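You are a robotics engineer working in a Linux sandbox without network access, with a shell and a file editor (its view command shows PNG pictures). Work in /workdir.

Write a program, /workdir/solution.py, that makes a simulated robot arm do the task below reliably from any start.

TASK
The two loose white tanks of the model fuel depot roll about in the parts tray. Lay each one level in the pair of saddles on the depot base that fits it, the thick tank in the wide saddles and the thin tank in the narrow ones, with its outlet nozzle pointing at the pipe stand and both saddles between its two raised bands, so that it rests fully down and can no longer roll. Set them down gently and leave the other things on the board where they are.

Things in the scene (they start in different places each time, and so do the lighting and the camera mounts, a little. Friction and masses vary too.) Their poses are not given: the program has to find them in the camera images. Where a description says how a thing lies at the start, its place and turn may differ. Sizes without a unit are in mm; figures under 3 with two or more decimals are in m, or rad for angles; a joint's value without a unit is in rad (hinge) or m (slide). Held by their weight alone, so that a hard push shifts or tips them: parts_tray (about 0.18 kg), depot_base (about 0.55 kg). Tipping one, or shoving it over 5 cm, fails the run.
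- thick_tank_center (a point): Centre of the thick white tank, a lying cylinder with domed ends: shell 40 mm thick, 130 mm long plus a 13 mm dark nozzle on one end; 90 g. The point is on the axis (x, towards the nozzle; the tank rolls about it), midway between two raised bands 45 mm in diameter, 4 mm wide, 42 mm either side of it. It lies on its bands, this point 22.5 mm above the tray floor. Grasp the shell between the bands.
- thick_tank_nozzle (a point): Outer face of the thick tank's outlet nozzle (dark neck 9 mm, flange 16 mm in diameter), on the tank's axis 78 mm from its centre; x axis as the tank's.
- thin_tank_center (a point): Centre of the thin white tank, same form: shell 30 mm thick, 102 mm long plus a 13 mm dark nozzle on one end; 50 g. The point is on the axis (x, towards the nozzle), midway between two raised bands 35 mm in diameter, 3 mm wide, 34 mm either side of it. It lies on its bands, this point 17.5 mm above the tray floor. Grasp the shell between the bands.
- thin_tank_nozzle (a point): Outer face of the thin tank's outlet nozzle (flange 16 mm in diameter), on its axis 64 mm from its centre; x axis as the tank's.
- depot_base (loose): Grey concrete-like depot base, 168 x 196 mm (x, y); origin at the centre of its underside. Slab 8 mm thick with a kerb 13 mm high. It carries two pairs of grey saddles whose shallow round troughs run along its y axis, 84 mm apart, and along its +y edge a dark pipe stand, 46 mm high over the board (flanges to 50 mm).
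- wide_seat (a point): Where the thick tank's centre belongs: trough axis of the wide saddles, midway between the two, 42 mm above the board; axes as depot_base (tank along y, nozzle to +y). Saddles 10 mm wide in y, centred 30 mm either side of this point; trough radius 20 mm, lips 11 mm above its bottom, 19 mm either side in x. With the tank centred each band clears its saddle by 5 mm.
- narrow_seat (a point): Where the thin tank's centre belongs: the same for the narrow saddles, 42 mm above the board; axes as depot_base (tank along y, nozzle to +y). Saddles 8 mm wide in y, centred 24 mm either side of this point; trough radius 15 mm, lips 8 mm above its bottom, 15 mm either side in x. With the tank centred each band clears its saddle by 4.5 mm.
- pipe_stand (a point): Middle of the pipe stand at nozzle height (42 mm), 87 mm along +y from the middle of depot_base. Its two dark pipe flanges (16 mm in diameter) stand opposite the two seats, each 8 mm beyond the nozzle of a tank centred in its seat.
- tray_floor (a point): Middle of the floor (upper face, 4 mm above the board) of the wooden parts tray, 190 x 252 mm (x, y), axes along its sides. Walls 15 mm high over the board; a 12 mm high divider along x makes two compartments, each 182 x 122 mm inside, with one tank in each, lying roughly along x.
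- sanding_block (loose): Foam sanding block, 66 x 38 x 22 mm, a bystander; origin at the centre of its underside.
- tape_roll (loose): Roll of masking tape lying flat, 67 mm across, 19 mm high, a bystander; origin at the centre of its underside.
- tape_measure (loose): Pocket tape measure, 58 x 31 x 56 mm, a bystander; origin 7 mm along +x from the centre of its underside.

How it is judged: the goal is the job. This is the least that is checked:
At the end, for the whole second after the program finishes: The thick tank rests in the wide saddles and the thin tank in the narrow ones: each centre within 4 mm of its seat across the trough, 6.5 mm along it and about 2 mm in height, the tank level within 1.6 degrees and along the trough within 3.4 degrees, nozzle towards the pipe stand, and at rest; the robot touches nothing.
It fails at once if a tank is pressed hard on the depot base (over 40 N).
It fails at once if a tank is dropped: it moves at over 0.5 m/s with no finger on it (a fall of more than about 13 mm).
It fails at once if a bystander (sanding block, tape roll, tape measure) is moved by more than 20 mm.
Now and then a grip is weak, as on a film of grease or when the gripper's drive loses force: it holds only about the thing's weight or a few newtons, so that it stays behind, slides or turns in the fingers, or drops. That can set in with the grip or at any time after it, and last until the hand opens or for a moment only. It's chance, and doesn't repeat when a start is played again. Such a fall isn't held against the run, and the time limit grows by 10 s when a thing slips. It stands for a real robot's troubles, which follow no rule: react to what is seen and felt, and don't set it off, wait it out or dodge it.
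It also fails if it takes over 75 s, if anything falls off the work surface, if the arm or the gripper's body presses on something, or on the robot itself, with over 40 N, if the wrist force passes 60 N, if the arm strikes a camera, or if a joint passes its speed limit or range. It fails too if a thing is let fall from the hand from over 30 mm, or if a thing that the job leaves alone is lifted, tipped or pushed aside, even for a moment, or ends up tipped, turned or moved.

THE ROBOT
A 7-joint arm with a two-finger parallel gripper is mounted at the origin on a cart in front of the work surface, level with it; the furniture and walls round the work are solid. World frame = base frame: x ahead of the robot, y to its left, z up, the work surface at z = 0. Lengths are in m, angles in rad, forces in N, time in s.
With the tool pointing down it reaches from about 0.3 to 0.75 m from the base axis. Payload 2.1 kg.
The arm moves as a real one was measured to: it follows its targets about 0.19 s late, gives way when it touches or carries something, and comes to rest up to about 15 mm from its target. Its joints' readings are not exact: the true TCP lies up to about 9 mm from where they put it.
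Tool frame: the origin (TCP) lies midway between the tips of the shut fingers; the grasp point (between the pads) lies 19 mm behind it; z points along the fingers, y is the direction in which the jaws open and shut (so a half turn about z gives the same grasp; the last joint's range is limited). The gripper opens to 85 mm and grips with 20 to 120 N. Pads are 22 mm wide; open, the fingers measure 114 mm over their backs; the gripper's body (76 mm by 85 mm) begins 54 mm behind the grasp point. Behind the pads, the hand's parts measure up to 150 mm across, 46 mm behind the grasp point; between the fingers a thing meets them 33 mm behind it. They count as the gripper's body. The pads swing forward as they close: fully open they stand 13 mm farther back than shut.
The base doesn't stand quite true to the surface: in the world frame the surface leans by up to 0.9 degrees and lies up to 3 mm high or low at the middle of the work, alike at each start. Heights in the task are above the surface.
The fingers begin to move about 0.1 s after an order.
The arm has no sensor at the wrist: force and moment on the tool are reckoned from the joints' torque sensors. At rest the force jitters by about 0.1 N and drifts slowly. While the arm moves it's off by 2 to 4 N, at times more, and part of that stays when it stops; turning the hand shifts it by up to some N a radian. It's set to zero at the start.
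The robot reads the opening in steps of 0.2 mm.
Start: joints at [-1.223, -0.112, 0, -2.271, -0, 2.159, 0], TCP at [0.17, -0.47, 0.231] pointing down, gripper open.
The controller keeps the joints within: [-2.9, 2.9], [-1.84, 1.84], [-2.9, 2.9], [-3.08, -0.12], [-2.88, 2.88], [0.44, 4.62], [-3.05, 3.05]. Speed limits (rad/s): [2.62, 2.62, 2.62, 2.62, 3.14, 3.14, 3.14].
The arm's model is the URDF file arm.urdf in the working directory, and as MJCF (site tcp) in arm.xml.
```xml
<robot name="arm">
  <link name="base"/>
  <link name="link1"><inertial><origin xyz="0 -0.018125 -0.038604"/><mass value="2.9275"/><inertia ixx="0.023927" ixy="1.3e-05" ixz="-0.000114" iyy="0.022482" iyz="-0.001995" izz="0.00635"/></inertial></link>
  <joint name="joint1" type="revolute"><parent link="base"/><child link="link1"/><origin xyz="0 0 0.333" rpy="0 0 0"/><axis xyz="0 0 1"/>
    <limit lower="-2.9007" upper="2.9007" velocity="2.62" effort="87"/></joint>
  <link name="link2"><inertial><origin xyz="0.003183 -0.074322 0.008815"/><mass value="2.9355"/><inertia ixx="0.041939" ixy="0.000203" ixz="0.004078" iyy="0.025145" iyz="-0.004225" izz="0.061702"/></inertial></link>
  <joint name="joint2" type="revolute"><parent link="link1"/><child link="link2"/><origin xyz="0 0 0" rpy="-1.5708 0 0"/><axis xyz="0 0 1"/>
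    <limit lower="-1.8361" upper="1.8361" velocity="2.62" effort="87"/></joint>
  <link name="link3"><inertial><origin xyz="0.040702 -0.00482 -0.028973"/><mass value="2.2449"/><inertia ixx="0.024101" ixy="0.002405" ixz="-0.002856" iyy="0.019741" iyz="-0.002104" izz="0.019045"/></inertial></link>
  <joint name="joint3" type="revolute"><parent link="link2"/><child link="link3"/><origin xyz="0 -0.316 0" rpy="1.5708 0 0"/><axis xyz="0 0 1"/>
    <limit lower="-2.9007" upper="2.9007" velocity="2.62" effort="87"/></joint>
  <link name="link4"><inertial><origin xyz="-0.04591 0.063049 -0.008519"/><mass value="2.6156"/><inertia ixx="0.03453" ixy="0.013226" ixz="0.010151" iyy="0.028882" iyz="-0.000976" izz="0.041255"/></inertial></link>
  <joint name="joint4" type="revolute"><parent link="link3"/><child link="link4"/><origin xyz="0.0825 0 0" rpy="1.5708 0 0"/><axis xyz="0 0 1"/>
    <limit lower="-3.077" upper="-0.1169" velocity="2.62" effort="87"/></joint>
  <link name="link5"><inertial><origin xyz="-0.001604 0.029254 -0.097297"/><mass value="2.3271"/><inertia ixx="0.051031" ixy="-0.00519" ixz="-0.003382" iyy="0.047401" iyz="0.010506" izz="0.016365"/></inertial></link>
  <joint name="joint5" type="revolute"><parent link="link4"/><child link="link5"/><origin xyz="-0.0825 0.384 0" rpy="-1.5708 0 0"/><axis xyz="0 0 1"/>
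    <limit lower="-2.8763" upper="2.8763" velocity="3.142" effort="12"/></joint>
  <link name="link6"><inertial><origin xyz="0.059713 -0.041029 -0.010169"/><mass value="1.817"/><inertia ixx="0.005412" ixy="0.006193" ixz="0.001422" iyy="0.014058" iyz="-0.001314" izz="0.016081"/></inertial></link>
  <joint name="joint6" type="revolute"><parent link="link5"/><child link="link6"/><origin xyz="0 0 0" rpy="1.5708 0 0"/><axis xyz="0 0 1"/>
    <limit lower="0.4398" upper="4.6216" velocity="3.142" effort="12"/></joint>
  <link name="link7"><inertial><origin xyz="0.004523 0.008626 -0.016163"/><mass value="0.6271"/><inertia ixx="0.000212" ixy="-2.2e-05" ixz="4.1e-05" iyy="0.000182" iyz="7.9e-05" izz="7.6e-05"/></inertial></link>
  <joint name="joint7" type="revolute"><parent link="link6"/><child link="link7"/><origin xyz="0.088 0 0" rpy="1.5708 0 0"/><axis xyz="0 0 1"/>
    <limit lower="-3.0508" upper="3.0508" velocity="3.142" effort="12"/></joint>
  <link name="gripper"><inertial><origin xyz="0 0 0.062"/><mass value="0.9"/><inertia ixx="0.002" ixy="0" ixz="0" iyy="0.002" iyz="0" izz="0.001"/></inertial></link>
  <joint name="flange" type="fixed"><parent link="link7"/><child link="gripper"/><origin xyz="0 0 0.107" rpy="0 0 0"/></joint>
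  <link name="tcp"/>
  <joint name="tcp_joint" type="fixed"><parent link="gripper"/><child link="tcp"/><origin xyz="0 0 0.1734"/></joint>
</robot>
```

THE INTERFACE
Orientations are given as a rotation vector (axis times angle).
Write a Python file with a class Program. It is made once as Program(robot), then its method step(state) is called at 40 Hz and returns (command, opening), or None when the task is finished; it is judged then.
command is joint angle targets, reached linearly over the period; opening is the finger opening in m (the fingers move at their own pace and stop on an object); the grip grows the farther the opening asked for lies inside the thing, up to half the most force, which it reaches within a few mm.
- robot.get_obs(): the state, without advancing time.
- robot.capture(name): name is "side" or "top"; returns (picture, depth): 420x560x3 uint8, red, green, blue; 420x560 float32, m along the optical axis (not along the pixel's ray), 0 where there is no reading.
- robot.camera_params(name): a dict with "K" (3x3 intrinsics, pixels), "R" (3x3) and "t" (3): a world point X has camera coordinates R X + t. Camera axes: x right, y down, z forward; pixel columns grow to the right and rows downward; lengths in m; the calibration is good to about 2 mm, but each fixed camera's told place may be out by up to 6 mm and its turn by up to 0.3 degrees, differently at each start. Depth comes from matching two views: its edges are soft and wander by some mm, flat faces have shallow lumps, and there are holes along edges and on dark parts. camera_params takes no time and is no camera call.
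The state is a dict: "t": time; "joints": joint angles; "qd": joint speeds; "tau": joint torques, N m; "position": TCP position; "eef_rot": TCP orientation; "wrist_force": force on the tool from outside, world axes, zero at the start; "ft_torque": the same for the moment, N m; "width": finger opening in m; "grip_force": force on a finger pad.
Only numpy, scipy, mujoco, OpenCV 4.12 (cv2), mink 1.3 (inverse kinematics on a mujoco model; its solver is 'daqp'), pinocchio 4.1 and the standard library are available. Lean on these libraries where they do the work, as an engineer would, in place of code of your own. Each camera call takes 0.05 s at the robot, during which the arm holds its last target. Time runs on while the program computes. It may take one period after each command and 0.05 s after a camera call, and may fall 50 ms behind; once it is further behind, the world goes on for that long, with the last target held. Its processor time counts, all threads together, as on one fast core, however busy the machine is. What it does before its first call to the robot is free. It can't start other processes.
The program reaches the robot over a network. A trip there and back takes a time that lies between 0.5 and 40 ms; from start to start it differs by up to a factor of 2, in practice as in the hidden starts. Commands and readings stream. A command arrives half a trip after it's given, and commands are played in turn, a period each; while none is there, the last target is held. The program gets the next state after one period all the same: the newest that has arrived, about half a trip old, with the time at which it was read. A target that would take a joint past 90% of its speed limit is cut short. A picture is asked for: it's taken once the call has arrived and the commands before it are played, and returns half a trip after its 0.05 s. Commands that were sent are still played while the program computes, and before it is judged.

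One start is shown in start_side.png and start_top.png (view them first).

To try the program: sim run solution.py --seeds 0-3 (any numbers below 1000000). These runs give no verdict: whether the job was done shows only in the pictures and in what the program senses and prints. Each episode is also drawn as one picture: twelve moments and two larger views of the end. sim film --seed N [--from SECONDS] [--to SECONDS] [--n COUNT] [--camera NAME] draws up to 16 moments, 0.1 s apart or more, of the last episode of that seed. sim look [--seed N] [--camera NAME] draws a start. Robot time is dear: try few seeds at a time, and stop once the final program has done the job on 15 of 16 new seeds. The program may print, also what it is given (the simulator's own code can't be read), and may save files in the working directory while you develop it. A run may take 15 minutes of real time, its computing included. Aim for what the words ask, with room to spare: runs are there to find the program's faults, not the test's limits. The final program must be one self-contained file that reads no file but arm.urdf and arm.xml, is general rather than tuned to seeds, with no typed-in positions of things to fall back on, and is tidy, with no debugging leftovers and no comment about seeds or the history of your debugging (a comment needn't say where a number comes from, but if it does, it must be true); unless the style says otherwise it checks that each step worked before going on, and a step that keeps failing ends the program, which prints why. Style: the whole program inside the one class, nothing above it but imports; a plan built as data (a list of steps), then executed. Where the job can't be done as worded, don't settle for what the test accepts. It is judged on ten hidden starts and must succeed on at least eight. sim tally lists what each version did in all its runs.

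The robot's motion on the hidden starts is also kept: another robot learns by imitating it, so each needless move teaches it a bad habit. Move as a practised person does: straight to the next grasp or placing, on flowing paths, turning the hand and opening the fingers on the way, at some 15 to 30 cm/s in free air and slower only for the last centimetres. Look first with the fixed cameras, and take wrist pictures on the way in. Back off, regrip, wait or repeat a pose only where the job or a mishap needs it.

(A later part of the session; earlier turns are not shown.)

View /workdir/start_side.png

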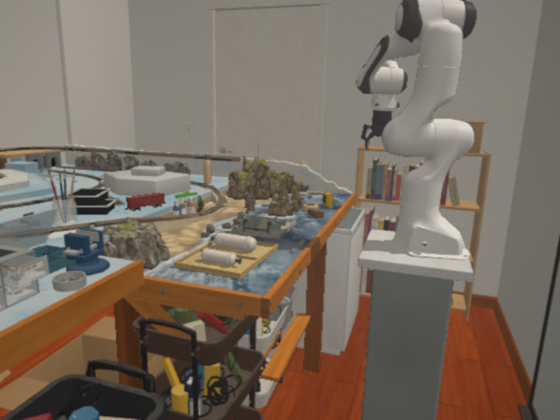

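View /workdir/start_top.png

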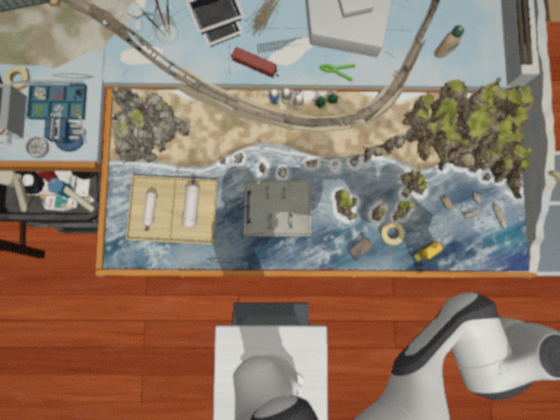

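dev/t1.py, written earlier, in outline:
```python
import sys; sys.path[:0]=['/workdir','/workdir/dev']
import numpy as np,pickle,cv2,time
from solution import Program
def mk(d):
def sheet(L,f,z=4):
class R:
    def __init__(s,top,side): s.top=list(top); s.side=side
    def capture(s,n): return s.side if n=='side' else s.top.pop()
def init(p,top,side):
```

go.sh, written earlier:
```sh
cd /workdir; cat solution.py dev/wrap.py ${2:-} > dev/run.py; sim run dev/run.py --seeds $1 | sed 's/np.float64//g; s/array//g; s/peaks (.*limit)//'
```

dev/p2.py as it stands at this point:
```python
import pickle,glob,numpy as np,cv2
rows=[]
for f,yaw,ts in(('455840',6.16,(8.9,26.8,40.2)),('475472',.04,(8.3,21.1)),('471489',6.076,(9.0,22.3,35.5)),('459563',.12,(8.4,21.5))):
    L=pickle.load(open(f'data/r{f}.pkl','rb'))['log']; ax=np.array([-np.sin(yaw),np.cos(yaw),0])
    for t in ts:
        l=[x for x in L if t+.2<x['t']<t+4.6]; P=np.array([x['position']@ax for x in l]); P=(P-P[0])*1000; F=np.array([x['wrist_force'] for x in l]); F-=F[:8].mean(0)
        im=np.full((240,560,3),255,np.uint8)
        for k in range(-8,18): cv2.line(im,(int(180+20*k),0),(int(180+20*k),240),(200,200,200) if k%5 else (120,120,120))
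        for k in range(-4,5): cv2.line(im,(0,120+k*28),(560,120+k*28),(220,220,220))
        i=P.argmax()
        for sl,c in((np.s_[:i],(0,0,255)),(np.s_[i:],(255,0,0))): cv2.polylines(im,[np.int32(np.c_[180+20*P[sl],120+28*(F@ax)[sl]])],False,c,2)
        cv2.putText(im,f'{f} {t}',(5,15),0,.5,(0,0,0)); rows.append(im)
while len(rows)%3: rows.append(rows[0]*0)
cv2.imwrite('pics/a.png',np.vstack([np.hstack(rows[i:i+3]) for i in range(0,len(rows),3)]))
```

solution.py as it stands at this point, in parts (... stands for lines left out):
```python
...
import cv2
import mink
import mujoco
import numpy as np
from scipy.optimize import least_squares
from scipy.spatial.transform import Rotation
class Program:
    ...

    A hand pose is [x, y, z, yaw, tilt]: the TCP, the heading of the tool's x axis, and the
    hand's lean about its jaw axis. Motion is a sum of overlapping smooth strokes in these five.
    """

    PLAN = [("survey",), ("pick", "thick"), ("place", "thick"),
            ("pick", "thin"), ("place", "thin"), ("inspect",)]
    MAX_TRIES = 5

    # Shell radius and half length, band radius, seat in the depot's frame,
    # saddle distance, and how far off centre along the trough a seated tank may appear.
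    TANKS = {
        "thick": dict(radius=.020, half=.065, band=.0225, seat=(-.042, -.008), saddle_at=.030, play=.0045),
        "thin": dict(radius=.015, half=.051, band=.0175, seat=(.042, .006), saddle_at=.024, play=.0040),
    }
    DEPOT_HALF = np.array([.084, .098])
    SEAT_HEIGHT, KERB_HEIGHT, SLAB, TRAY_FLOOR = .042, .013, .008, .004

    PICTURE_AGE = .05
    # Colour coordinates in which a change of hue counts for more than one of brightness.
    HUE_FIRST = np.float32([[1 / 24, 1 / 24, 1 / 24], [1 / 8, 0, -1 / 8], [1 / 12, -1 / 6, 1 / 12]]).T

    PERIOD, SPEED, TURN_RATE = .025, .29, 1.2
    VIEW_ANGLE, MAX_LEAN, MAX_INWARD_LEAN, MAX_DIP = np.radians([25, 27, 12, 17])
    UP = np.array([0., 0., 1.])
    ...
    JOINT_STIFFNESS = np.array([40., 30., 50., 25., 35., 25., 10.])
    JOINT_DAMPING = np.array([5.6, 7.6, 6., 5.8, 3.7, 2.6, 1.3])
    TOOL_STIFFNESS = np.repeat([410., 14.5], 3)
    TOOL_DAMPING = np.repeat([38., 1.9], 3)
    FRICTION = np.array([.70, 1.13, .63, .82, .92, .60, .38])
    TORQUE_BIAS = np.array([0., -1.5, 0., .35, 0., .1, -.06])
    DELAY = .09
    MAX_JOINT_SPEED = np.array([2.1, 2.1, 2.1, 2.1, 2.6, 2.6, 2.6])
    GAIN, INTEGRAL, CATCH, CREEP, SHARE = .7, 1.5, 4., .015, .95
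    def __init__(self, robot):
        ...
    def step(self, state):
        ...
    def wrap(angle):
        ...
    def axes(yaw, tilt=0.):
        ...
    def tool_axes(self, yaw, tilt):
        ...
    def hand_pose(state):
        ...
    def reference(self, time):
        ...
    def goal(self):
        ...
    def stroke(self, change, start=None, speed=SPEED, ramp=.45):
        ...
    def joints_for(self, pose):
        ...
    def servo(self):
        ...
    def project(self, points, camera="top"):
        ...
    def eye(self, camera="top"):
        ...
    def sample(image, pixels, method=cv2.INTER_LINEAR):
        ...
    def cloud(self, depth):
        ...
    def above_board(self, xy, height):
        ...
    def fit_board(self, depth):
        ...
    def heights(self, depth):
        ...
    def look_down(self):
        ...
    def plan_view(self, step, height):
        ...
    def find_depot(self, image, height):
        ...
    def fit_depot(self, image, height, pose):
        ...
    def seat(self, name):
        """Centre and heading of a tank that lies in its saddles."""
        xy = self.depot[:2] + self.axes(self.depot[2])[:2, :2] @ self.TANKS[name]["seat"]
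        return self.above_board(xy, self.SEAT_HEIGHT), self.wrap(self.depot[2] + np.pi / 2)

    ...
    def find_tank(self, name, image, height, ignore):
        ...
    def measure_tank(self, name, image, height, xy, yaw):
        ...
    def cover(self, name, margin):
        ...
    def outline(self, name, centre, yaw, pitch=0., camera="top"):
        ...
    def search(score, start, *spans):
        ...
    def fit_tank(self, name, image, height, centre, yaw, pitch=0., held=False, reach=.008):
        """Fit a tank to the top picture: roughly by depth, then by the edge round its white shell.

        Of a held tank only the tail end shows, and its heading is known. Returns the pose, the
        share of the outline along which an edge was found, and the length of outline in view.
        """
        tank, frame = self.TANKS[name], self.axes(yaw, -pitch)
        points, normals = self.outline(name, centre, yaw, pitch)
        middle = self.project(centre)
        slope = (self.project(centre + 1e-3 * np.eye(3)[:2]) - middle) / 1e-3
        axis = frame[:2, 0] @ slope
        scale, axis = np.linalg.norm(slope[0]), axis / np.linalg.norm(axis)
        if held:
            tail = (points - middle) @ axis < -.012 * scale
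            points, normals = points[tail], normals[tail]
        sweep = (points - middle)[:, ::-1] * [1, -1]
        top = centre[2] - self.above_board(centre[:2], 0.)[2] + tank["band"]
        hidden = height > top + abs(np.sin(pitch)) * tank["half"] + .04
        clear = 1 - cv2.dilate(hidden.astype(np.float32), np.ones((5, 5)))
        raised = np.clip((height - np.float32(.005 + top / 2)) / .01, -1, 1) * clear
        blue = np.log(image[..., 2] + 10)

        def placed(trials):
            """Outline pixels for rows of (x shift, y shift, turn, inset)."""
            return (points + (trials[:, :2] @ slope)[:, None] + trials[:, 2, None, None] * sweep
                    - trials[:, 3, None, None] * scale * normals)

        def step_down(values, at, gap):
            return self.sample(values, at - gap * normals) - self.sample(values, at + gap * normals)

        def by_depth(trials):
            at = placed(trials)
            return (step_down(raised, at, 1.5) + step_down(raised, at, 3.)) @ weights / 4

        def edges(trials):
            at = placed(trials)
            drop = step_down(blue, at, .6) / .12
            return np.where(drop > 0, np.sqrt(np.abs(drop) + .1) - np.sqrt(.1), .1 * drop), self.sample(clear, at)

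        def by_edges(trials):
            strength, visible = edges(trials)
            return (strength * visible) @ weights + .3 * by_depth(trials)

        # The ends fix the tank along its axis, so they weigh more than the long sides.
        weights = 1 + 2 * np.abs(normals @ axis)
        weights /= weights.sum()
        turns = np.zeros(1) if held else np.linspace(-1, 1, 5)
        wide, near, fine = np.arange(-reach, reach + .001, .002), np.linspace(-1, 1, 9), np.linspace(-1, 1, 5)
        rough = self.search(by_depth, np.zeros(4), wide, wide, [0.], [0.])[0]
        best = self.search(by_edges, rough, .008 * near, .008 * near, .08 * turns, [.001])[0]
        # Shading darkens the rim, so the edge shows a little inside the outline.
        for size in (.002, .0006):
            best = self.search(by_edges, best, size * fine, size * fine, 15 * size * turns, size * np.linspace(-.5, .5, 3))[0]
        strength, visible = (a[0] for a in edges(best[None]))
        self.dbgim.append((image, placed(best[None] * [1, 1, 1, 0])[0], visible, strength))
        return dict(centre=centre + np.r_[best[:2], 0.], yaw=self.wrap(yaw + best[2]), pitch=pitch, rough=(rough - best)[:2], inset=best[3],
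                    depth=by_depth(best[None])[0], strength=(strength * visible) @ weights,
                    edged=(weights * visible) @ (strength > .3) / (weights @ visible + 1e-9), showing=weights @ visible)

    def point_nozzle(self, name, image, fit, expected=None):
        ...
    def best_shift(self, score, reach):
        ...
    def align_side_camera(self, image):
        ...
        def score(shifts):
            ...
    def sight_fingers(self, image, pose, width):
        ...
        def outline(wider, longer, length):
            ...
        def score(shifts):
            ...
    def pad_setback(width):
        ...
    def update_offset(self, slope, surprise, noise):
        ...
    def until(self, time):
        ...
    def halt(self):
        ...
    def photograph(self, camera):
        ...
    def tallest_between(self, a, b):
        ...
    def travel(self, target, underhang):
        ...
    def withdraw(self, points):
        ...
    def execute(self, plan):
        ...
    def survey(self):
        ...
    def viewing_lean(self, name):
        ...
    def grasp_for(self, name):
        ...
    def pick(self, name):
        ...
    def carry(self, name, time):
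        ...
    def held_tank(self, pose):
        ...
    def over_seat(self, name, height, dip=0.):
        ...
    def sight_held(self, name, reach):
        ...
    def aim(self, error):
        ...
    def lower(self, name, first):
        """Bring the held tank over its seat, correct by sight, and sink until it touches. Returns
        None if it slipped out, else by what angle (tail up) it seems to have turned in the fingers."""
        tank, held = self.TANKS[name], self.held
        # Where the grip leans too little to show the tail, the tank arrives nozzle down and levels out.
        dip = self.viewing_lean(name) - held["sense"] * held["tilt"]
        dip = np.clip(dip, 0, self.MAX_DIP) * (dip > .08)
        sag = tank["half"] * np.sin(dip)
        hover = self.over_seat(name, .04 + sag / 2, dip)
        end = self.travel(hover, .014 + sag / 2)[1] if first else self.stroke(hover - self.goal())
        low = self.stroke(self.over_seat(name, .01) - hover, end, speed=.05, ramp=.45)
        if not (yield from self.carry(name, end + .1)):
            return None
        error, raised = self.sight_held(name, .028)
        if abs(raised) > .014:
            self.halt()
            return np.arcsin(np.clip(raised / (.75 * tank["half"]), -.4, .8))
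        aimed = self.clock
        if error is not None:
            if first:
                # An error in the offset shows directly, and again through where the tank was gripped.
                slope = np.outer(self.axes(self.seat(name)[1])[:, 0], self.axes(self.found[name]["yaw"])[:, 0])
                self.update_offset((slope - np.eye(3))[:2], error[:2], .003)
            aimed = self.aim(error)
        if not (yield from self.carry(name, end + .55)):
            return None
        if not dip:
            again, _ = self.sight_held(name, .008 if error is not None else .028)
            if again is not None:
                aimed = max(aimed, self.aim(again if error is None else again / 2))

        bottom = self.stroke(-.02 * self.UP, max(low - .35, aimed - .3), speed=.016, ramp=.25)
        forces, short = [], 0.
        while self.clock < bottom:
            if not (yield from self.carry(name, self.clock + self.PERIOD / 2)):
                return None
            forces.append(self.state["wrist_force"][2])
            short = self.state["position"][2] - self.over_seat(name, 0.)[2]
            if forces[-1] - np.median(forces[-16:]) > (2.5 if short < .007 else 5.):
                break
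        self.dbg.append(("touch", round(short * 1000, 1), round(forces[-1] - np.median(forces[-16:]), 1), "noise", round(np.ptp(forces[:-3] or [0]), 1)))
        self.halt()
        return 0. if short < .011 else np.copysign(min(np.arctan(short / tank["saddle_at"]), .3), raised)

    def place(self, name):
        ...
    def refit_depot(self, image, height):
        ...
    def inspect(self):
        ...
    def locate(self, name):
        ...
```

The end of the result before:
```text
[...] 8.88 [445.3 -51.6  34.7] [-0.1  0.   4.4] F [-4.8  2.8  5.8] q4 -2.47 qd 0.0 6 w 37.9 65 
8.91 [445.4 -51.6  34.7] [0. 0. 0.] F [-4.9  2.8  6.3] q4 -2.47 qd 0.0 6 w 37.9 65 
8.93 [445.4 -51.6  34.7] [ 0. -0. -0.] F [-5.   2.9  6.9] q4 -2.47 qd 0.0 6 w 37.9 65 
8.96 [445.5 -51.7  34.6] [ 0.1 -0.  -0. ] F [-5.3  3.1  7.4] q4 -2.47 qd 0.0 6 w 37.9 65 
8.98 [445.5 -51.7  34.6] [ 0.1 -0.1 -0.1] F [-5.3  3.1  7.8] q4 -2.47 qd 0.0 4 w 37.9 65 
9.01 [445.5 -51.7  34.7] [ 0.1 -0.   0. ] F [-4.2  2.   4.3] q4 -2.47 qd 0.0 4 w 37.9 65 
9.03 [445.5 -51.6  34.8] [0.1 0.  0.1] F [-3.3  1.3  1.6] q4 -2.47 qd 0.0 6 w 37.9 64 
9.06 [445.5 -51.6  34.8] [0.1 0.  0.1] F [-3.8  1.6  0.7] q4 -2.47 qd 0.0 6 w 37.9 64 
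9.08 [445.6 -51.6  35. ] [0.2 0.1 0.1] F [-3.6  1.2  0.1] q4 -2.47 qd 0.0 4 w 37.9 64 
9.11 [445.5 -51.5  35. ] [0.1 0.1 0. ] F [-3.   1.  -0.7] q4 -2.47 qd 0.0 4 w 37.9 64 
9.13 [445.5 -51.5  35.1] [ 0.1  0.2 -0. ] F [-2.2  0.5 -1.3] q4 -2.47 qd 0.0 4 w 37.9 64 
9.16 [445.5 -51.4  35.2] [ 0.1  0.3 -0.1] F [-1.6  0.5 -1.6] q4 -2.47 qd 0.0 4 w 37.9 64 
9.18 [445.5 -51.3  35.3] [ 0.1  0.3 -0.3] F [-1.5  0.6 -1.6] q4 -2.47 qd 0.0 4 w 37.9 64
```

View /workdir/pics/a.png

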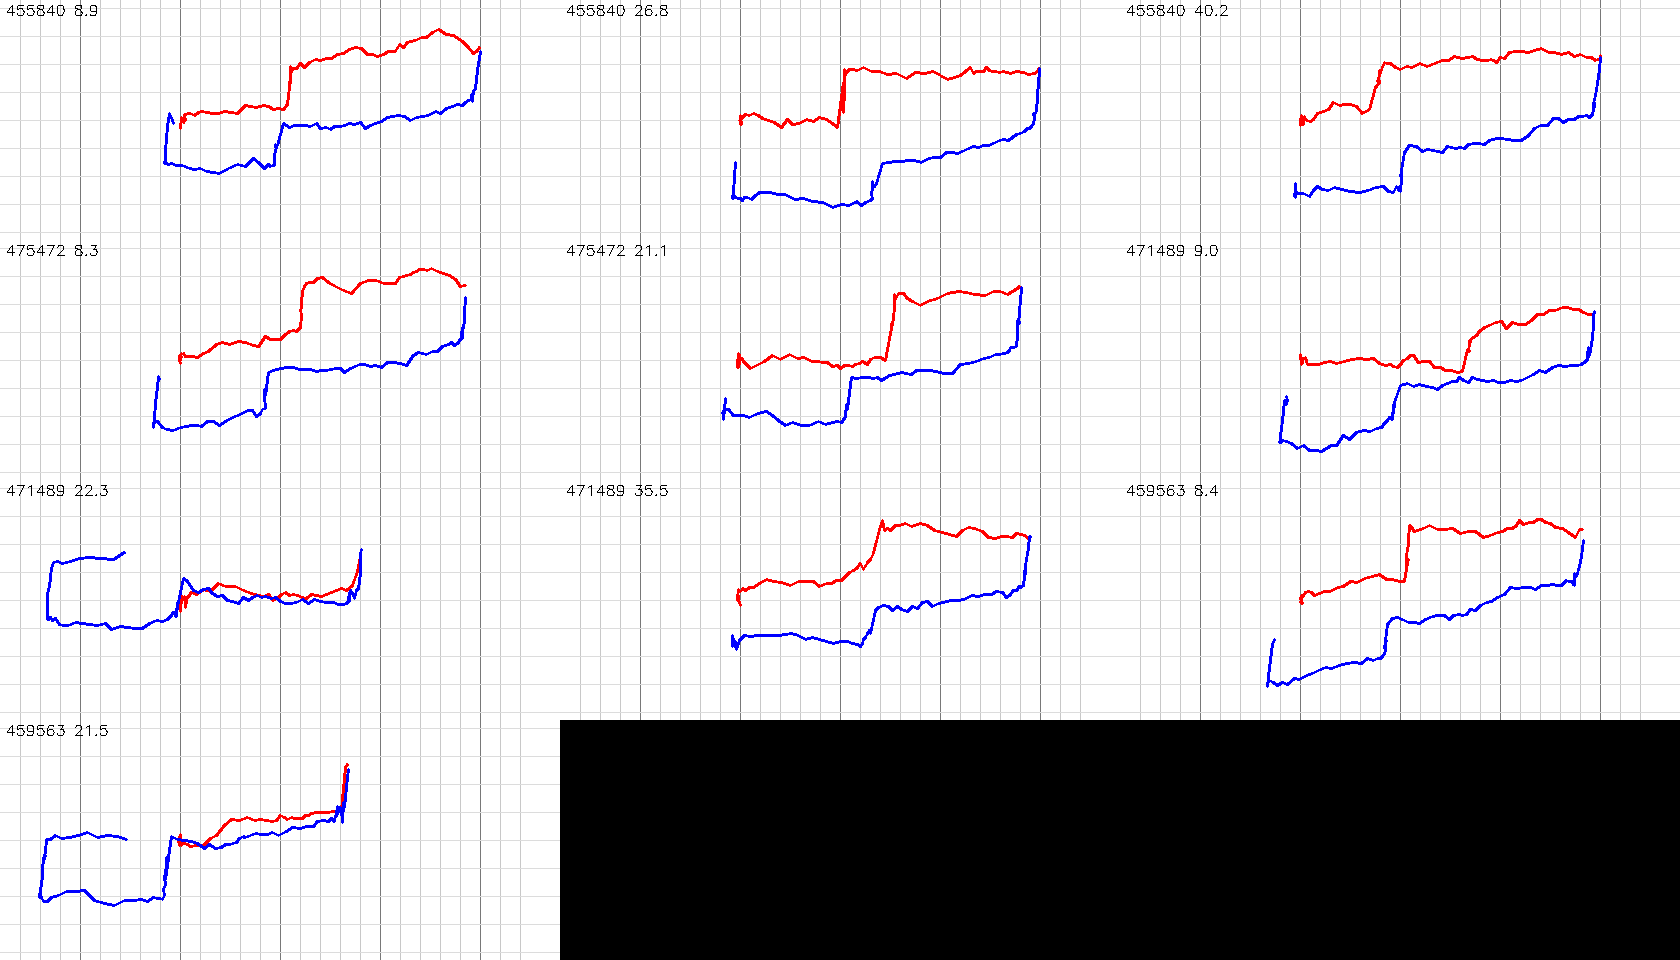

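```bash
cd /workdir; python - <<'E'
s=open('solution.py').read()
s=s.replace("drop = step_down(blue, at, .6) / .12","drop = (step_down(blue, at, self.G) - self.K * np.maximum(step_down(blue, at - self.DD * normals, self.G), 0)) / (.2 * self.G)")
s=s.replace("    MAX_TRIES = 5","    MAX_TRIES = 5\n    G,K,DD,I0=.6,0,1.5,.001").replace(".08 * turns, [.001])",".08 * turns, [self.I0])").replace("size * np.linspace(-.5, .5, 3)","size * np.linspace(-1, 1, 5)")
s=s.replace("np.median(forces[-16:])","np.percentile(forces, 30)").replace("else 5.):","else 4.):")
open('solution.py','w').write(s)
E
cat > dev/t5.py <<'E'
from t1 import *
import glob
from scipy.spatial.transform import Rotation as Ro
truth={('455840',8.9):-.4,('455840',26.8):-.5,('455840',40.2):1.4,('475472',8.3):-1.,('471489',9.0):-3.2,('471489',35.5):-2.1,('459563',8.4):-.3}
def prep(f):
    D=pickle.load(open(f,'rb')); p=mk(D); im,de=D['pics'][0][1]; p.fit_board(de); p.depot=p.find_depot(im.astype(np.float32),p.heights(de)); return D,p
H1=[];F=[]
for (f,t),tr in truth.items():
    D,p=prep(f'data/r{f}.pkl'); rel=[l for l in D['log'] if l['t']<t+.15][-1]
    for n,x,a,b in D['pics'][2:]:
        if n!='top' or a['t']>t: continue
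        im=x[0].astype(np.float32); H=p.heights(x[1])
        if a['grip_force']<1: p.refit_depot(im,H)
        elif a['t']>t-2.5:
            name='thick' if a['width']>.034 else 'thin'; seat,yaw=p.seat(name)
            R=Ro.from_rotvec(a['eef_rot']); R1=Ro.from_rotvec(rel['eef_rot']); hold=[0,0,-.011]
            d=a['position']+R.apply(hold)-rel['position']-R1.apply(hold); ax=(R*R1.inv()).apply(p.axes(yaw)[:,0])
            H1.append((p,name,im,H,seat,yaw,d,np.arcsin(ax[2]),tr))
for f in sorted(glob.glob('data/old/r*.pkl')):
    D,p=prep(f); 
    n,x,a,b=[x for x in D['pics'][3:] if x[0]=='top' and x[2]['grip_force']<1 and x[2]['t']>17][0]
    im0=D['pics'][0][1][0].astype(np.float32); o=[]
    for t in p.TANKS.values():
        for sg in(-1,1):
            Y,X=np.meshgrid(t['seat'][1]+sg*t['saddle_at']+np.arange(-.016,.0161,.0005),t['seat'][0]+np.arange(-.028,.0281,.0005))
            q=p.sample(im0,p.project(p.above_board(np.dstack([X,Y])@p.axes(p.depot[2])[:2,:2].T+p.depot[:2],.021)))
            bg=np.median(np.r_[q[0],q[-1],q[:,0],q[:,-1]],0); k=q[...,2]-q[...,0]*bg[2]/bg[0]; k=np.maximum(k-.3*k.max(),0)
            o.append(np.array([(k*X).sum()/k.sum(),(k*(Y-sg*t['saddle_at'])).sum()/k.sum()])-t['seat'])
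    print(f,'saddles vs outline',np.mean(o,0)*1000)
    im=x[0].astype(np.float32); H=p.heights(x[1]); p.refit_depot(im,H); F.append((p,im,H))
for G,K,DD,I0 in((.6,0,1.5,.001),(.6,0,1.5,.002),(.4,0,1,.002),(.6,.5,1.5,.001),(.6,1,1.5,.0),(.5,.5,1,.0005),(.5,.8,1,0),(.6,1,2,.001)):
    Program.G,Program.K,Program.DD,Program.I0=G,K,DD,I0; e=[];c=[]
    for p,name,im,H,seat,yaw,d,pi,tr in H1:
        r=p.fit_tank(name,im,H,seat+[0,0,d[2]],yaw,pi,True,.028); e.append(((r['centre']-d-seat)@p.axes(yaw))[0]*1000-tr)
    for p,im,H in F:
        c.append(np.mean([((p.fit_tank(n,im,H,*p.seat(n))['centre']-p.seat(n)[0])@p.axes(p.seat(n)[1]))[1]*1000 for n in p.TANKS]))
    print(G,K,DD,I0,'along err',np.array(e),'%.2f %.2f'%(np.mean(e),np.std(e)),'across',np.array(c),'%.2f %.2f'%(np.mean(c),np.std(c)))
E
OMP_NUM_THREADS=1 python dev/t5.py
```

```text
data/old/r438331.pkl saddles vs outline [ 0.2 -2.1]
data/old/r448725.pkl saddles vs outline [ 1.6 -0.2]
data/old/r449083.pkl saddles vs outline [ 0.5 -0.7]
data/old/r452071.pkl saddles vs outline [1.6 0.1]
data/old/r454850.pkl saddles vs outline [ 0.5 -2.2]
data/old/r455840.pkl saddles vs outline [1.1 0.6]
data/old/r461160.pkl saddles vs outline [ 0.1 -1.9]
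data/old/r462806.pkl saddles vs outline [-0.2 -1.8]
data/old/r471483.pkl saddles vs outline [1.4 0.3]
data/old/r471489.pkl saddles vs outline [0.1 0.6]
data/old/r475472.pkl saddles vs outline [ 1.1 -0.8]
0.6 0 1.5 0.001 along err [-0.7  0.5  0.8 -2.1 -0.4  1.1  1.2  3.1  2.6  1.7  1.6  0.7  0.7] 0.82 1.32 across [-0.4 -1.4 -0.3 -0.9 -0.3 -1.1 -0.4 -0.4 -1.2 -2.7 -0.9] -0.91 0.68
0.6 0 1.5 0.002 along err [-0.7  0.5  0.8 -2.1 -0.4  1.1  0.8  3.1  2.6  1.   1.   0.7  0.7] 0.69 1.26 across [-0.4 -1.4 -0.3 -0.9 -0.3 -1.1 -0.4 -0.4 -1.2 -2.7 -0.9] -0.90 0.68
0.4 0 1 0.002 along err [-0.3  0.8  1.  -1.7 -0.5  1.1  1.   2.9  2.3  0.9  1.3 -0.5  1. ] 0.71 1.18 across [-0.4 -1.4 -0.3 -0.9 -0.3 -1.1 -0.4 -0.4 -1.1 -2.5 -1. ] -0.88 0.65
0.6 0.5 1.5 0.001 along err [ 0.4  2.7  0.8  0.9 -0.8  2.1  1.8  3.8  4.4  2.   2.  -0.3  0.7] 1.56 1.44 across [-0.3 -1.4 -0.4 -0.9 -0.2 -1.  -0.3 -0.2 -1.  -2.7 -1. ] -0.87 0.70
0.6 1 1.5 0.0 along err [1.  3.9 1.4 2.6 3.6 2.5 2.9 5.4 5.4 3.8 3.7 1.1 1.4] 2.97 1.44 across [-0.3 -1.4 -3.2 -0.4 -0.1 -0.8 -1.  -1.3 -0.9 -2.5 -1.9] -1.27 0.91
0.5 0.5 1 0.0005 along err [ 0.4  4.5  0.7 -2.4 -0.5  2.1  1.8  3.9  4.4  3.8  2.   0.1  1.4] 1.70 1.99 across [-0.2 -1.4 -1.3 -0.7 -0.1 -1.2 -0.3 -0.2 -1.2 -2.8 -0.9] -0.94 0.74
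0.5 0.8 1 0 along err [2.3 4.1 1.5 3.3 3.8 3.2 2.9 4.9 5.4 5.7 3.7 1.2 1.7] 3.34 1.40 across [-0.3 -1.4 -3.2 -0.2 -0.1 -1.1 -0.9 -1.5 -1.2 -2.8 -1.8] -1.32 0.97
0.6 1 2 0.001 along err [ 0.3  2.7  0.4  0.6  2.6  0.8  0.9  4.1  4.2  2.2  2.  -0.3  1.1] 1.67 1.39 across [-0.1 -1.4 -1.3 -0.8 -0.1 -0.8 -0.1 -0.  -1.  -2.8 -0.9] -0.86 0.78
```

```bash
cd /workdir; python - <<'E'
s=open('solution.py').read()
s=s.replace("drop = (step_down(blue, at, self.G) - self.K * np.maximum(step_down(blue, at - self.DD * normals, self.G), 0)) / (.2 * self.G)","drop = step_down(blue, at, .4) / .08")
s=s.replace("    G,K,DD,I0=.6,0,1.5,.001\n","").replace("[self.I0]","[.002]")
s=s.replace('''@ self.TANKS[name]["seat"]
''','''@ (self.TANKS[name]["seat"] + self.SEAT_TRIM)
''').replace("    DEPOT_HALF =","    # How far off its seat a centred tank appears on average: shading shifts the edges in the picture.\n    SEAT_TRIM = np.array([.0008, .0007])\n    DEPOT_HALF =")
s=s.replace("play=.0040","play=.0036").replace("play=.0045","play=.0040")
open('solution.py','w').write(s)
E
cat > dev/mis.py <<'E'
class Program(Program):
    n=0
    def place(s,name):
        s.n+=1
        k=s.case=getattr(s,'case',None) or CASES[int(s.cameras['top']['t'][1]*1e6)]
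        if (s.n,name)!=k[0]: return (yield from super().place(name))
        t=s.over_seat(name,.05); t[:2]+=s.axes(s.depot[2])[:2,:2]@k[1]; t[3]+=k[2]
        yield from s.until(s.travel(t,.014)[1]+.5); e=s.stroke(-s.UP*.09,speed=.03); F=[]
        while s.clock<e:
            yield
            F.append(s.state['wrist_force'][2])
            if F[-1]-np.percentile(F,30)>3: break
        s.halt(); s.found[name].update(centre=s.above_board((s.state['position']-s.offset)[:2],.02),yaw=s.seat(name)[1]+k[2]); s.opening=2*s.TANKS[name]['radius']+.012
        yield from s.until(s.clock+.4)
        return name,'STAGED'
CASES={471483:((1,'thick'),(.042,0),0.),438331:((2,'thin'),(0,-.075),1.2),452071:((1,'thick'),(.02,-.005),1.2),461160:((2,'thin'),(-.16,-.05),.6)}
E
cat > dev/turn.py <<'E'
class Program(Program):
    done=False
    def pick(s,name):
        k={449083:('thick',.5),462806:('thin',-.35),454850:('thin',.7)}[int(s.cameras['top']['t'][1]*1e6)]
        if name==k[0] and not s.done: s.found[name]['pitch']=k[1]; s.done=True
        return (yield from super().pick(name))
E
bash dev/go.sh 0,1,3,5 dev/mis.py | grep -v "drawn" | cut -c1-420; bash dev/go.sh 6,9,10 dev/turn.py | grep -v "measured\|drawn"
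```

```text
seed 0: ran (29.3 s, 1.26 s of it while the program computed)
  : {'wrist_N': 8.82, 'joint_speed': 0.65}
  printed:
    0.0 ('measured', ([508.7, 353.3,  26.4]), (0.07), (-0.04), 0) ('measured', ([760.7, 339.6,  43.6]), (0.17), (-0.1), 19) ('measured', ([794.2, 583.7,  25.9]), (-0.01), (0.05), 7) ('thick', [((1.0), (0.81), (0.97)), ((0.74), (0.32), (0.53)), ((0.69), (0.06), (0.46))]) ('nozzle', ([ 0.33, -0.33], dtype=float32)) ('measured', ([485.7, 227. ,  20.7]), (0.1), (-0.02), 3) ('measured', ([ 362. , -228.9,   18.7]), (3.12),
    4.6 ('fingers', ([-0.8, -0.4]), 0.98)
    11.3 s, place thick: STAGED
    13.2 ('depot moved', ([  0.9,  -0.5, -14.2])) ('measured', ([478. , -39.4,  28.1]), (1.35), (0.08), 4) ('measured', ([478.3, -36.2,  28.2]), (1.36), (-0.17), 2) ('measured', ([470.9, -78.7,  27.9]), (1.39), (0.45), -6) ('thick', [((1.0), (0.77), (0.87)), ((1.0), (0.67), (0.78)), ((0.58), (0.26), (0.34))])
    13.5 ('depot moved', ([ 0.2, -0.1,  1.6])) ('measured', ([478. , -39.7,  28.1]), (1.33), (0.03), 4) ('measured', ([478.4, -35.2,  28.2]), (1.35), (-0.19), 1) ('measured', ([470.6, -70.7,  27.9]), (1.32), (0.51), -6) ('thick', [((1.0), (0.73), (0.88)), ((1.0), (0.59), (0.74)), ((0.58), (0.21), (0.37))]) ('nozzle', ([ 0.56, -0.18]))
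    14.8 ('fingers', ([-0.6, -0.6]), 0.98)
    17.5 ('held', ([-7.3, -0.3,  0. ]), 'seat', ([-1.4,  7.3, 50.7]), (1.0), (0.97), (1.0), 'raised', 1)
    18.0 ('held', ([0.6, 0. , 0. ]), 'seat', ([ 0.2, -0.1, 26.7]), (1.0), (0.92), (1.0), 'raised', -1)
    18.7 ('touch', (2.7), (2.8), 'noise', (0.9))
    21.0 ('fingers', ([0.8, 0.2]), 0.97)
    24.7 ('held', ([-2.4,  0.6,  0. ]), 'seat', ([-0. ,  2.4, 47.9]), (1.0), (0.98), (1.0), 'raised', 0)
    26.0 ('touch', (4.2), (4.0), 'noise', (2.3))
    Both tanks lie in their saddles.
    27.9 ('depot moved', ([-3.1,  0.3, -1.6])) ('nozzle', ([ 0.52, -0.17])) ('thick', 'along 1.7 across -0.0 yaw -0.3 edged 1.00 depth 0.81') ('nozzle', ([ 0.53, -0.15])) ('thin', 'along -0.9 across -0.5 yaw -0.9 edged 1.00 depth 0.83')
    id 471483 offset [ 1.7 -6.4 -3.3] depot [ 0.473 -0.036  6.06 ]
seed 1: ran (39.86 s, 2.12 s of it while the program computed)
  : {'wrist_N': 8.88, 'joint_speed': 0.48}
  printed:
    0.0 ('measured', ([489.7,  13.7,  10.5]), (3.05), (0.09), 5) ('measured', ([752.6, 346.9,  36.1]), (0.16), (0.03), 25) ('measured', ([487.6,  13.7,  10.7]), (3.04), (-0.03), 5) ('thick', [((1.0), (0.87), (0.87)), ((0.67), (0.34), (0.46)), ((1.0), (0.87), (0.84))]) ('nozzle', ([-0.32,  0.43], dtype=float32)) ('measured', ([476. , 153. ,   6.9]), (0.07), (-0.09), 1) ('measured', ([ 355. , -243.3,    4.3]), (2.17), 
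    3.5 ('fingers', ([ 0.4, -0.2]), 0.95)
    7.4 ('held', ([-11.6,  19.7,   0. ]), 'seat', ([21.7,  8.1, 41.8]), (1.0), (0.84), (1.0), 'raised', 5)
    7.8 ('held', ([-0.4,  0.7,  0. ]), 'seat', ([11.6,  3.9, 27.3]), (1.0), (0.87), (1.0), 'raised', 5)
    8.7 ('touch', (0.7), (3.0), 'noise', (1.1))
    11.3 ('fingers', ([-0.4, -0.6]), 0.97)
    19.1 s, place thin: STAGED
    21.0 ('depot moved', ([-0.4, -0.5, -5. ])) ('measured', ([493.4, 292.7,  12. ]), (2.98), (0.07), 8) ('measured', ([493.3, 292.6,  12.1]), (2.98), (-0.17), 7) ('measured', ([496.8, 292.3,  11.7]), (3.0), (0.28), 4) ('thin', [((1.0), (0.68), (0.88)), ((1.0), (0.68), (0.88)), ((1.0), (0.74), (0.77))])
    21.2 ('depot moved', ([ 0. , -0. , -0.7])) ('measured', ([493.7, 292.7,  12. ]), (2.98), (0.1), 5) ('measured', ([493.6, 292.6,  12.1]), (2.97), (-0.12), 5) ('measured', ([496.8, 292.6,  11.7]), (2.98), (0.29), 0) ('thin', [((1.0), (0.7), (0.9)), ((1.0), (0.71), (0.89)), ((1.0), (0.75), (0.77))])
    21.5 ('depot moved', ([-0.1,  0.1, -0.3])) ('measured', ([493.7, 292.7,  12. ]), (2.98), (-0.0), 7) ('measured', ([476. , 294.7,  16.9]), (2.93), (-0.23), 5) ('measured', ([496.8, 291.7,  15.8]), (3.05), (0.28), 4) ('thin', [((1.0), (0.66), (0.88)), ((0.7), (0.4), (0.46)), ((1.0), (0.77), (0.76))])
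    21.8 ('depot moved', ([-0. ,  0.1,  1.3])) ('measured', ([493.7, 292.7,  12. ]), (2.98), (-0.02), 6) ('measured', ([493.9, 292.7,  12.1]), (2.98), (-0.18), 3) ('measured', ([496.8, 292.6,  11.7]), (2.99), (0.33), 1) ('thin', [((1.0), (0.68), (0.88)), ((1.0), (0.69), (0.87)), ((1.0), (0.75), (0.78))]) ('nozzle', ([ 0.41, -0.15]))
    25.1 ('fingers', ([ 0.8, -1.2]), 0.97)
    28.2 ('held', ([-3. ,  7.3,  0. ]), 'seat', ([ 7.9,  1.8, 41.8]), (1.0), (0.76), (0.95), 'raised', 10)
    28.7 ('held', ([ 1. , -2.3,  0. ]), 'seat', ([-1.9, -0.5, 27.3]), (1.0), (0.74), (0.98), 'raised', 9)
    29.3 ('touch', (5.1), (2.7), 'noise', (0.7))
    31.2 s, inspect: the thin tank is not down in its saddles
    31.2 ('depot moved', ([-0. ,  8.4, 84.8])) ('nozzle', ([ 0.44, -0.22])) ('thick', 'along 3.6 across 0.7 yaw -0.9 edged 1.00 depth 0.79') ('nozzle', ([ 0.48, -0.25])) ('thin', 'along -17.7 across -0.0 yaw 0.3 edged 1.00 depth 0.75') ('depot moved', ([0.1, 0.2, 0.6])) ('measured', ([483. , 363.7,  29.2]), (1.87), (-0.06), -4) ('measured', ([471.7, 397. ,  29.6]), (1.88), (-0.47), -14) ('measured', ([491.1, 350.3,  
    31.6 ('depot moved', ([-0.1, -0. ,  0.6])) ('measured', ([482.7, 364. ,  29.2]), (1.86), (0.07), 0) ('measured', ([473.6, 396. ,  29.6]), (1.87), (-0.62), -11) ('measured', ([483.1, 364.7,  26.3]), (1.91), (0.24), 14) ('thin', [((1.0), (0.78), (0.94)), ((0.64), (0.39), (0.59)), ((1.0), (0.78), (0.93))]) ('nozzle', ([ 0.52, -0.25]))
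    35.7 ('held', ([-3.6, -0.4,  0. ]), 'seat', ([ 0.8,  3.2, 51. ]), (1.0), (0.94), (1.0), 'raised', 1)
    36.1 ('held', ([-0.3,  1.3,  0. ]), 'seat', ([ 1.4,  0.6, 26.4]), (1.0), (0.93), (1.0), 'raised', 2)
    36.5 ('touch', (9.0), (7.0), 'noise', (0.4))
    Both tanks lie in their saddles.
    38.4 ('depot moved', ([ -3.8,  -3.4, -16.9])) ('nozzle', ([ 0.53, -0.22])) ('thick', 'along 0.3 across 1.0 yaw 0.0 edged 1.00 depth 0.76') ('nozzle', ([ 0.5 , -0.24])) ('thin', 'along 3.4 across 0.1 yaw -1.2 edged 1.00 depth 0.80')
    id 438331 offset [  9.6 -13.4   8. ] depot [0.435 0.359 0.268]
seed 3: stopped at 30.42 s: the arm or the gripper's body pressed on something with over 40 N (gripper body/arm wrist3 on sea_stacks_c5) (30.42 s, 1.28 s of it while the program computed)
  : {'wrist_N': 39.87, 'joint_speed': 0.74}
  printed:
    0.0 ('measured', ([453.3, 293.3,  26.9]), (0.02), (0.01), 3) ('measured', ([760. , 339.9,  24.8]), (0.21), (0.02), 10) ('measured', ([448.2, 169.6,  26.7]), (-0.15), (0.14), -7) ('thick', [((1.0), (0.78), (0.94)), ((0.71), (0.29), (0.54)), ((0.64), (0.49), (0.48))]) ('nozzle', ([ 0.38, -0.32], dtype=float32)) ('measured', ([460.7, 167.3,  21.6]), (2.98), (-0.09), 5) ('measured', ([725.7, 323.1,  44.9]), (2.56), (
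    4.4 ('fingers', ([ 2.2, -0.8]), 0.96)
    11.5 s, place thick: STAGED
    13.4 ('depot moved', ([-0.2,  0. ,  2.6])) ('measured', ([449.3, -35.7,  44.4]), (2.94), (-0.29), 14) ('measured', ([445. , -35.4,  41.9]), (2.94), (-0.41), -6) ('measured', ([452.8, -36.6,  50.1]), (2.95), (-0.15), 20) ('thick', [((1.0), (0.71), (0.74)), ((0.92), (0.45), (0.62)), ((0.98), (0.74), (0.64))])
    13.6 ('depot moved', ([-0. ,  0.1, -2.2])) ('measured', ([449.3, -35.7,  45.7]), (2.95), (-0.33), 15) ('measured', ([445.3, -35.4,  41.9]), (2.91), (-0.28), -3) ('measured', ([448.8, -36. ,  51.8]), (2.95), (-0.22), 22) ('thick', [((1.0), (0.78), (0.74)), ((0.91), (0.64), (0.63)), ((1.0), (0.78), (0.74))]) ('nozzle', ([ 0.49, -0.22]))
    16.8 ('fingers', ([ 0.6, -0.2]), 0.97)
    20.1 ('held', ([ 4.6, -0.6,  0. ]), 'seat', ([ 0.1, -4.8, 52.6]), (1.0), (0.42), (0.52), 'raised', 0)
    21.1 s, place thick: the tank has turned in the fingers
    21.1 ('touch', (11.0), (5.7), 'noise', (0.9))
    22.1 ('held', ([-38.6, -38.6,   0. ]), 'seat', ([-36.1,  41.2,  49.7]), (0.0), (0.09), (0.08), 'raised', 0)
    22.8 s, place thick: the tank has turned in the fingers
    22.8 ('touch', (20.2), (7.0), 'noise', (0.4))
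    23.9 ('held', ([-38.6, -38.6,   0. ]), 'seat', ([-36.1,  41. ,  49.2]), (0.0), (0.0), (0.0), 'raised', 0)
    24.4 s, place thick: the tank has turned in the fingers
    24.4 ('touch', (27.7), (8.1), 'noise', (0.3))
    25.5 s, place thick: the tank has turned in the fingers
    25.5 ('held', ([ 2.6, 30.3,  0. ]), 'seat', ([30.4, -4.5, 48.8]), (0.9), (0.17), (1.0), 'raised', 33)
    26.8 s, place thick: the tank has turned in the fingers
    26.8 s, place thick: the tank in the hand does not come level
    26.8 ('held', ([-25. ,   8.4,   0. ]), 'seat', ([ 9.7, 24.1, 48.7]), (0.35), (0.36), (1.0), 'raised', -27)
    28.2 ('held', ([-38.6, -36.6,   0. ]), 'seat', ([-34.6,  41.8,  57.5]), (0.68), (0.08), (1.0), 'raised', 2)
    28.8 s, place thick: the tank has turned in the fingers
    28.8 ('touch', (27.7), (4.7), 'noise', (1.1))
    29.9 ('held', ([-34.4, -32. ,   0. ]), 'seat', ([-30.1,  37. ,  48.1]), (0.6), (0.43), (1.0), 'raised', -12)
    30.4 s, place thick: the tank has turned in the fingers
    30.4 ('touch', (46.3), (5.7), 'noise', (0.0))
seed 5: ran (28.9 s, 1.23 s of it while the program computed)
  : {'wrist_N': 6.59, 'joint_speed': 0.57}
  printed:
    0.0 ('measured', ([512.7,  58.3,  14. ]), (2.92), (-0.08), 5) ('measured', ([756.3, 329. ,  29.9]), (0.0), (-0.23), 16) ('measured', ([540.7,  52.3,  13.7]), (2.94), (0.22), 2) ('thick', [((1.0), (0.83), (0.95)), ((0.46), (0.41), (0.36)), ((0.58), (0.4), (0.55))]) ('nozzle', ([-0.26,  0.48], dtype=float32)) ('measured', ([499.3, -64.3,   8.3]), (2.91), (0.07), 2) ('measured', ([718.6, 592.7,  90.5]), (1.72), (0.4
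    3.7 ('fingers', ([ 0.6, -1.2]), 0.96)
    7.4 ('held', ([-4.6, 10.6,  0. ]), 'seat', ([10.3,  5.9, 43. ]), (1.0), (0.89), (0.99), 'raised', 2)
    7.8 ('held', ([0., 0., 0.]), 'seat', ([ 1.6,  1.2, 27.5]), (1.0), (0.91), (0.97), 'raised', 2)
    8.7 ('touch', (0.7), (2.7), 'noise', (1.3))
    11.4 ('fingers', ([0.4, 0.8]), 0.97)
    18.4 s, place thin: STAGED
    20.2 ('depot moved', ([ 0.8, -0. ,  9.8])) ('measured', ([343.3, 273.3,  11.6]), (2.08), (0.04), -3) ('measured', ([343.6, 273.3,  11.4]), (2.08), (-0.02), -4) ('measured', ([326. , 307. ,  11.9]), (2.04), (-0.73), -15) ('thin', [((1.0), (0.72), (0.92)), ((1.0), (0.72), (0.91)), ((0.74), (0.26), (0.65))])
    20.4 ('depot moved', ([ 0. ,  0.1, -0.3])) ('measured', ([343.3, 273.4,  11.6]), (2.08), (-0.0), 0) ('measured', ([343.3, 273.3,  11.4]), (2.08), (0.11), -1) ('measured', ([342.4, 276.7,  11.8]), (2.08), (-0.5), -8) ('thin', [((1.0), (0.61), (0.92)), ((1.0), (0.61), (0.92)), ((1.0), (0.58), (0.81))]) ('nozzle', ([ 0.77, -0.19]))
    24.4 ('held', ([-2.3,  2.4,  0. ]), 'seat', ([ 1.8,  2. , 42.8]), (1.0), (0.92), (1.0), 'raised', -4)
    24.9 ('held', ([0.3, 0.3, 0. ]), 'seat', ([ 0.4, -0.3, 27.2]), (1.0), (0.77), (1.0), 'raised', -4)
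    25.6 ('touch', (4.6), (2.6), 'noise', (2.3))
    Both tanks lie in their saddles.
    27.5 ('depot moved', ([-0.1, -0.1,  1.4])) ('nozzle', ([ 0.74, -0.23])) ('thick', 'along 0.3 across 0.3 yaw -0.3 edged 1.00 depth 0.83') ('nozzle', ([ 0.69, -0.19])) ('thin', 'along 1.4 across 0.1 yaw -0.3 edged 1.00 depth 0.81')
    id 461160 offset [ 5.2 -3.5  9.9] depot [0.472 0.31  6.196]
4 run
seed 6: ran (21.02 s, 0.88 s of it while the program computed)
  : {'wrist_N': 4.95, 'joint_speed': 0.67}
  printed:
    3.9 ('fingers', ([ 1.6, -0.4]), 0.93)
    7.6 s, place thick: the tank has turned in the fingers
    7.6 ('held', ([0.7, 8. , 0. ]), 'seat', ([ 8.4, -0.2, 42.4]), (0.96), (0.59), (1.0), 'raised', 19)
    8.6 ('held', ([-0.3,  4.3,  0. ]), 'seat', ([ 4.4,  0.5, 49.6]), (0.98), (0.63), (0.95), 'raised', 8)
    10.1 ('touch', (2.6), (3.1), 'noise', (1.0))
    12.7 ('fingers', ([ 0.2, -0.4]), 0.98)
    16.1 ('held', ([0.3, 6. , 0. ]), 'seat', ([ 5.7,  0.1, 47.5]), (0.97), (0.82), (1.0), 'raised', 1)
    17.8 ('touch', (-1.5), (5.2), 'noise', (0.8))
    Both tanks lie in their saddles.
    19.6 ('depot moved', ([0. , 0.1, 0.8])) ('nozzle', ([ 0.54, -0.18])) ('thick', 'along -1.0 across 1.0 yaw 0.3 edged 1.00 depth 0.76') ('nozzle', ([ 0.45, -0.17])) ('thin', 'along -0.7 across -0.3 yaw -0.5 edged 0.99 depth 0.83')
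    id 449083 offset [ 4.7 -0.9  3.2] depot [ 0.47  -0.062 -0.048]
seed 9: ran (20.99 s, 0.85 s of it while the program computed)
  : {'wrist_N': 6.29, 'joint_speed': 0.64}
  printed:
    3.3 ('fingers', ([-1.6, -1.6]), 0.96)
    7.0 ('held', ([-6. , 11.3,  0. ]), 'seat', ([12.1,  4.3, 42.8]), (1.0), (0.88), (1.0), 'raised', -1)
    7.5 ('held', ([-0.3,  0.3,  0. ]), 'seat', ([ 2.7,  0.9, 27.8]), (1.0), (0.88), (1.0), 'raised', -3)
    8.4 ('touch', (1.1), (3.8), 'noise', (0.7))
    11.1 ('fingers', ([ 0.8, -0.8]), 0.93)
    14.4 ('held', ([-1.6, -1.7,  0. ]), 'seat', ([-0.9,  2.4, 50.1]), (1.0), (0.84), (0.91), 'raised', -11)
    15.2 s, place thin: the tank has turned in the fingers
    15.2 ('touch', (13.1), (5.4), 'noise', (0.7))
    16.3 ('held', ([1.7, 3. , 0. ]), 'seat', ([ 3. , -1.9, 41. ]), (1.0), (0.79), (0.91), 'raised', 1)
    16.7 ('held', ([-0.4,  2. ,  0. ]), 'seat', ([ 2.3, -0.5, 28.2]), (1.0), (0.77), (0.95), 'raised', 3)
    17.7 ('touch', (0.3), (2.8), 'noise', (1.1))
    Both tanks lie in their saddles.
    19.6 ('depot moved', ([-0. ,  0. ,  0.8])) ('nozzle', ([ 0.67, -0.22])) ('thick', 'along -3.0 across 0.3 yaw 0.5 edged 1.00 depth 0.88') ('nozzle', ([ 0.62, -0.24])) ('thin', 'along 0.0 across 0.0 yaw -0.6 edged 1.00 depth 0.83')
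    id 462806 offset [-0.9 -4.2 -0.6] depot [0.479 0.316 0.212]
seed 10: ran (28.05 s, 1.32 s of it while the program computed)
  : {'wrist_N': 3.95, 'joint_speed': 0.66}
  printed:
    3.7 ('fingers', ([ 0.2, -1.4]), 0.92)
    7.2 ('held', ([-5.3, 12.4,  0. ]), 'seat', ([11.5,  7.9, 42.6]), (1.0), (0.87), (0.96), 'raised', 5)
    7.6 ('held', ([0.3, 0.3, 0. ]), 'seat', ([ 3.1,  1.7, 27.4]), (1.0), (0.86), (0.93), 'raised', 5)
    8.6 ('touch', (-0.5), (3.4), 'noise', (1.2))
    11.2 ('fingers', ([-1.6, -0.2]), 0.9)
    14.7 s, place thin: the tank has turned in the fingers
    14.7 ('held', ([-1.7, 12.6,  0. ]), 'seat', ([13. ,  5.2, 43.8]), (1.0), (0.59), (1.0), 'raised', 23)
    15.8 ('held', ([-32.7, -30.6,   0. ]), 'seat', ([-35.7,  28. ,  47.3]), (0.07), (0.31), (0.51), 'raised', 0)
    17.1 ('touch', (3.8), (2.5), 'noise', (2.2))
    19.0 s, inspect: the thin tank is not down in its saddles
    20.8 ('fingers', ([ 2. , -0.4]), 0.93)
    23.4 ('held', ([-2.7, -1.3,  0. ]), 'seat', ([-1.5,  2. , 50.1]), (1.0), (0.8), (1.0), 'raised', 3)
    23.8 ('held', ([-0.3,  1. ,  0. ]), 'seat', ([ 1.3,  1.5, 26.9]), (1.0), (0.59), (1.0), 'raised', 3)
    24.7 ('touch', (1.1), (4.1), 'noise', (0.9))
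    Both tanks lie in their saddles.
    26.6 ('depot moved', ([-0.2, -0.2,  1.1])) ('nozzle', ([ 0.47, -0.21])) ('thick', 'along 1.3 across 0.6 yaw -0.9 edged 1.00 depth 0.86') ('nozzle', ([ 0.41, -0.19])) ('thin', 'along 2.7 across 0.0 yaw -0.3 edged 1.00 depth 0.70')
    id 454850 offset [ 3.8 -5.1  4.8] depot [0.462 0.355 6.124]
3 run
```

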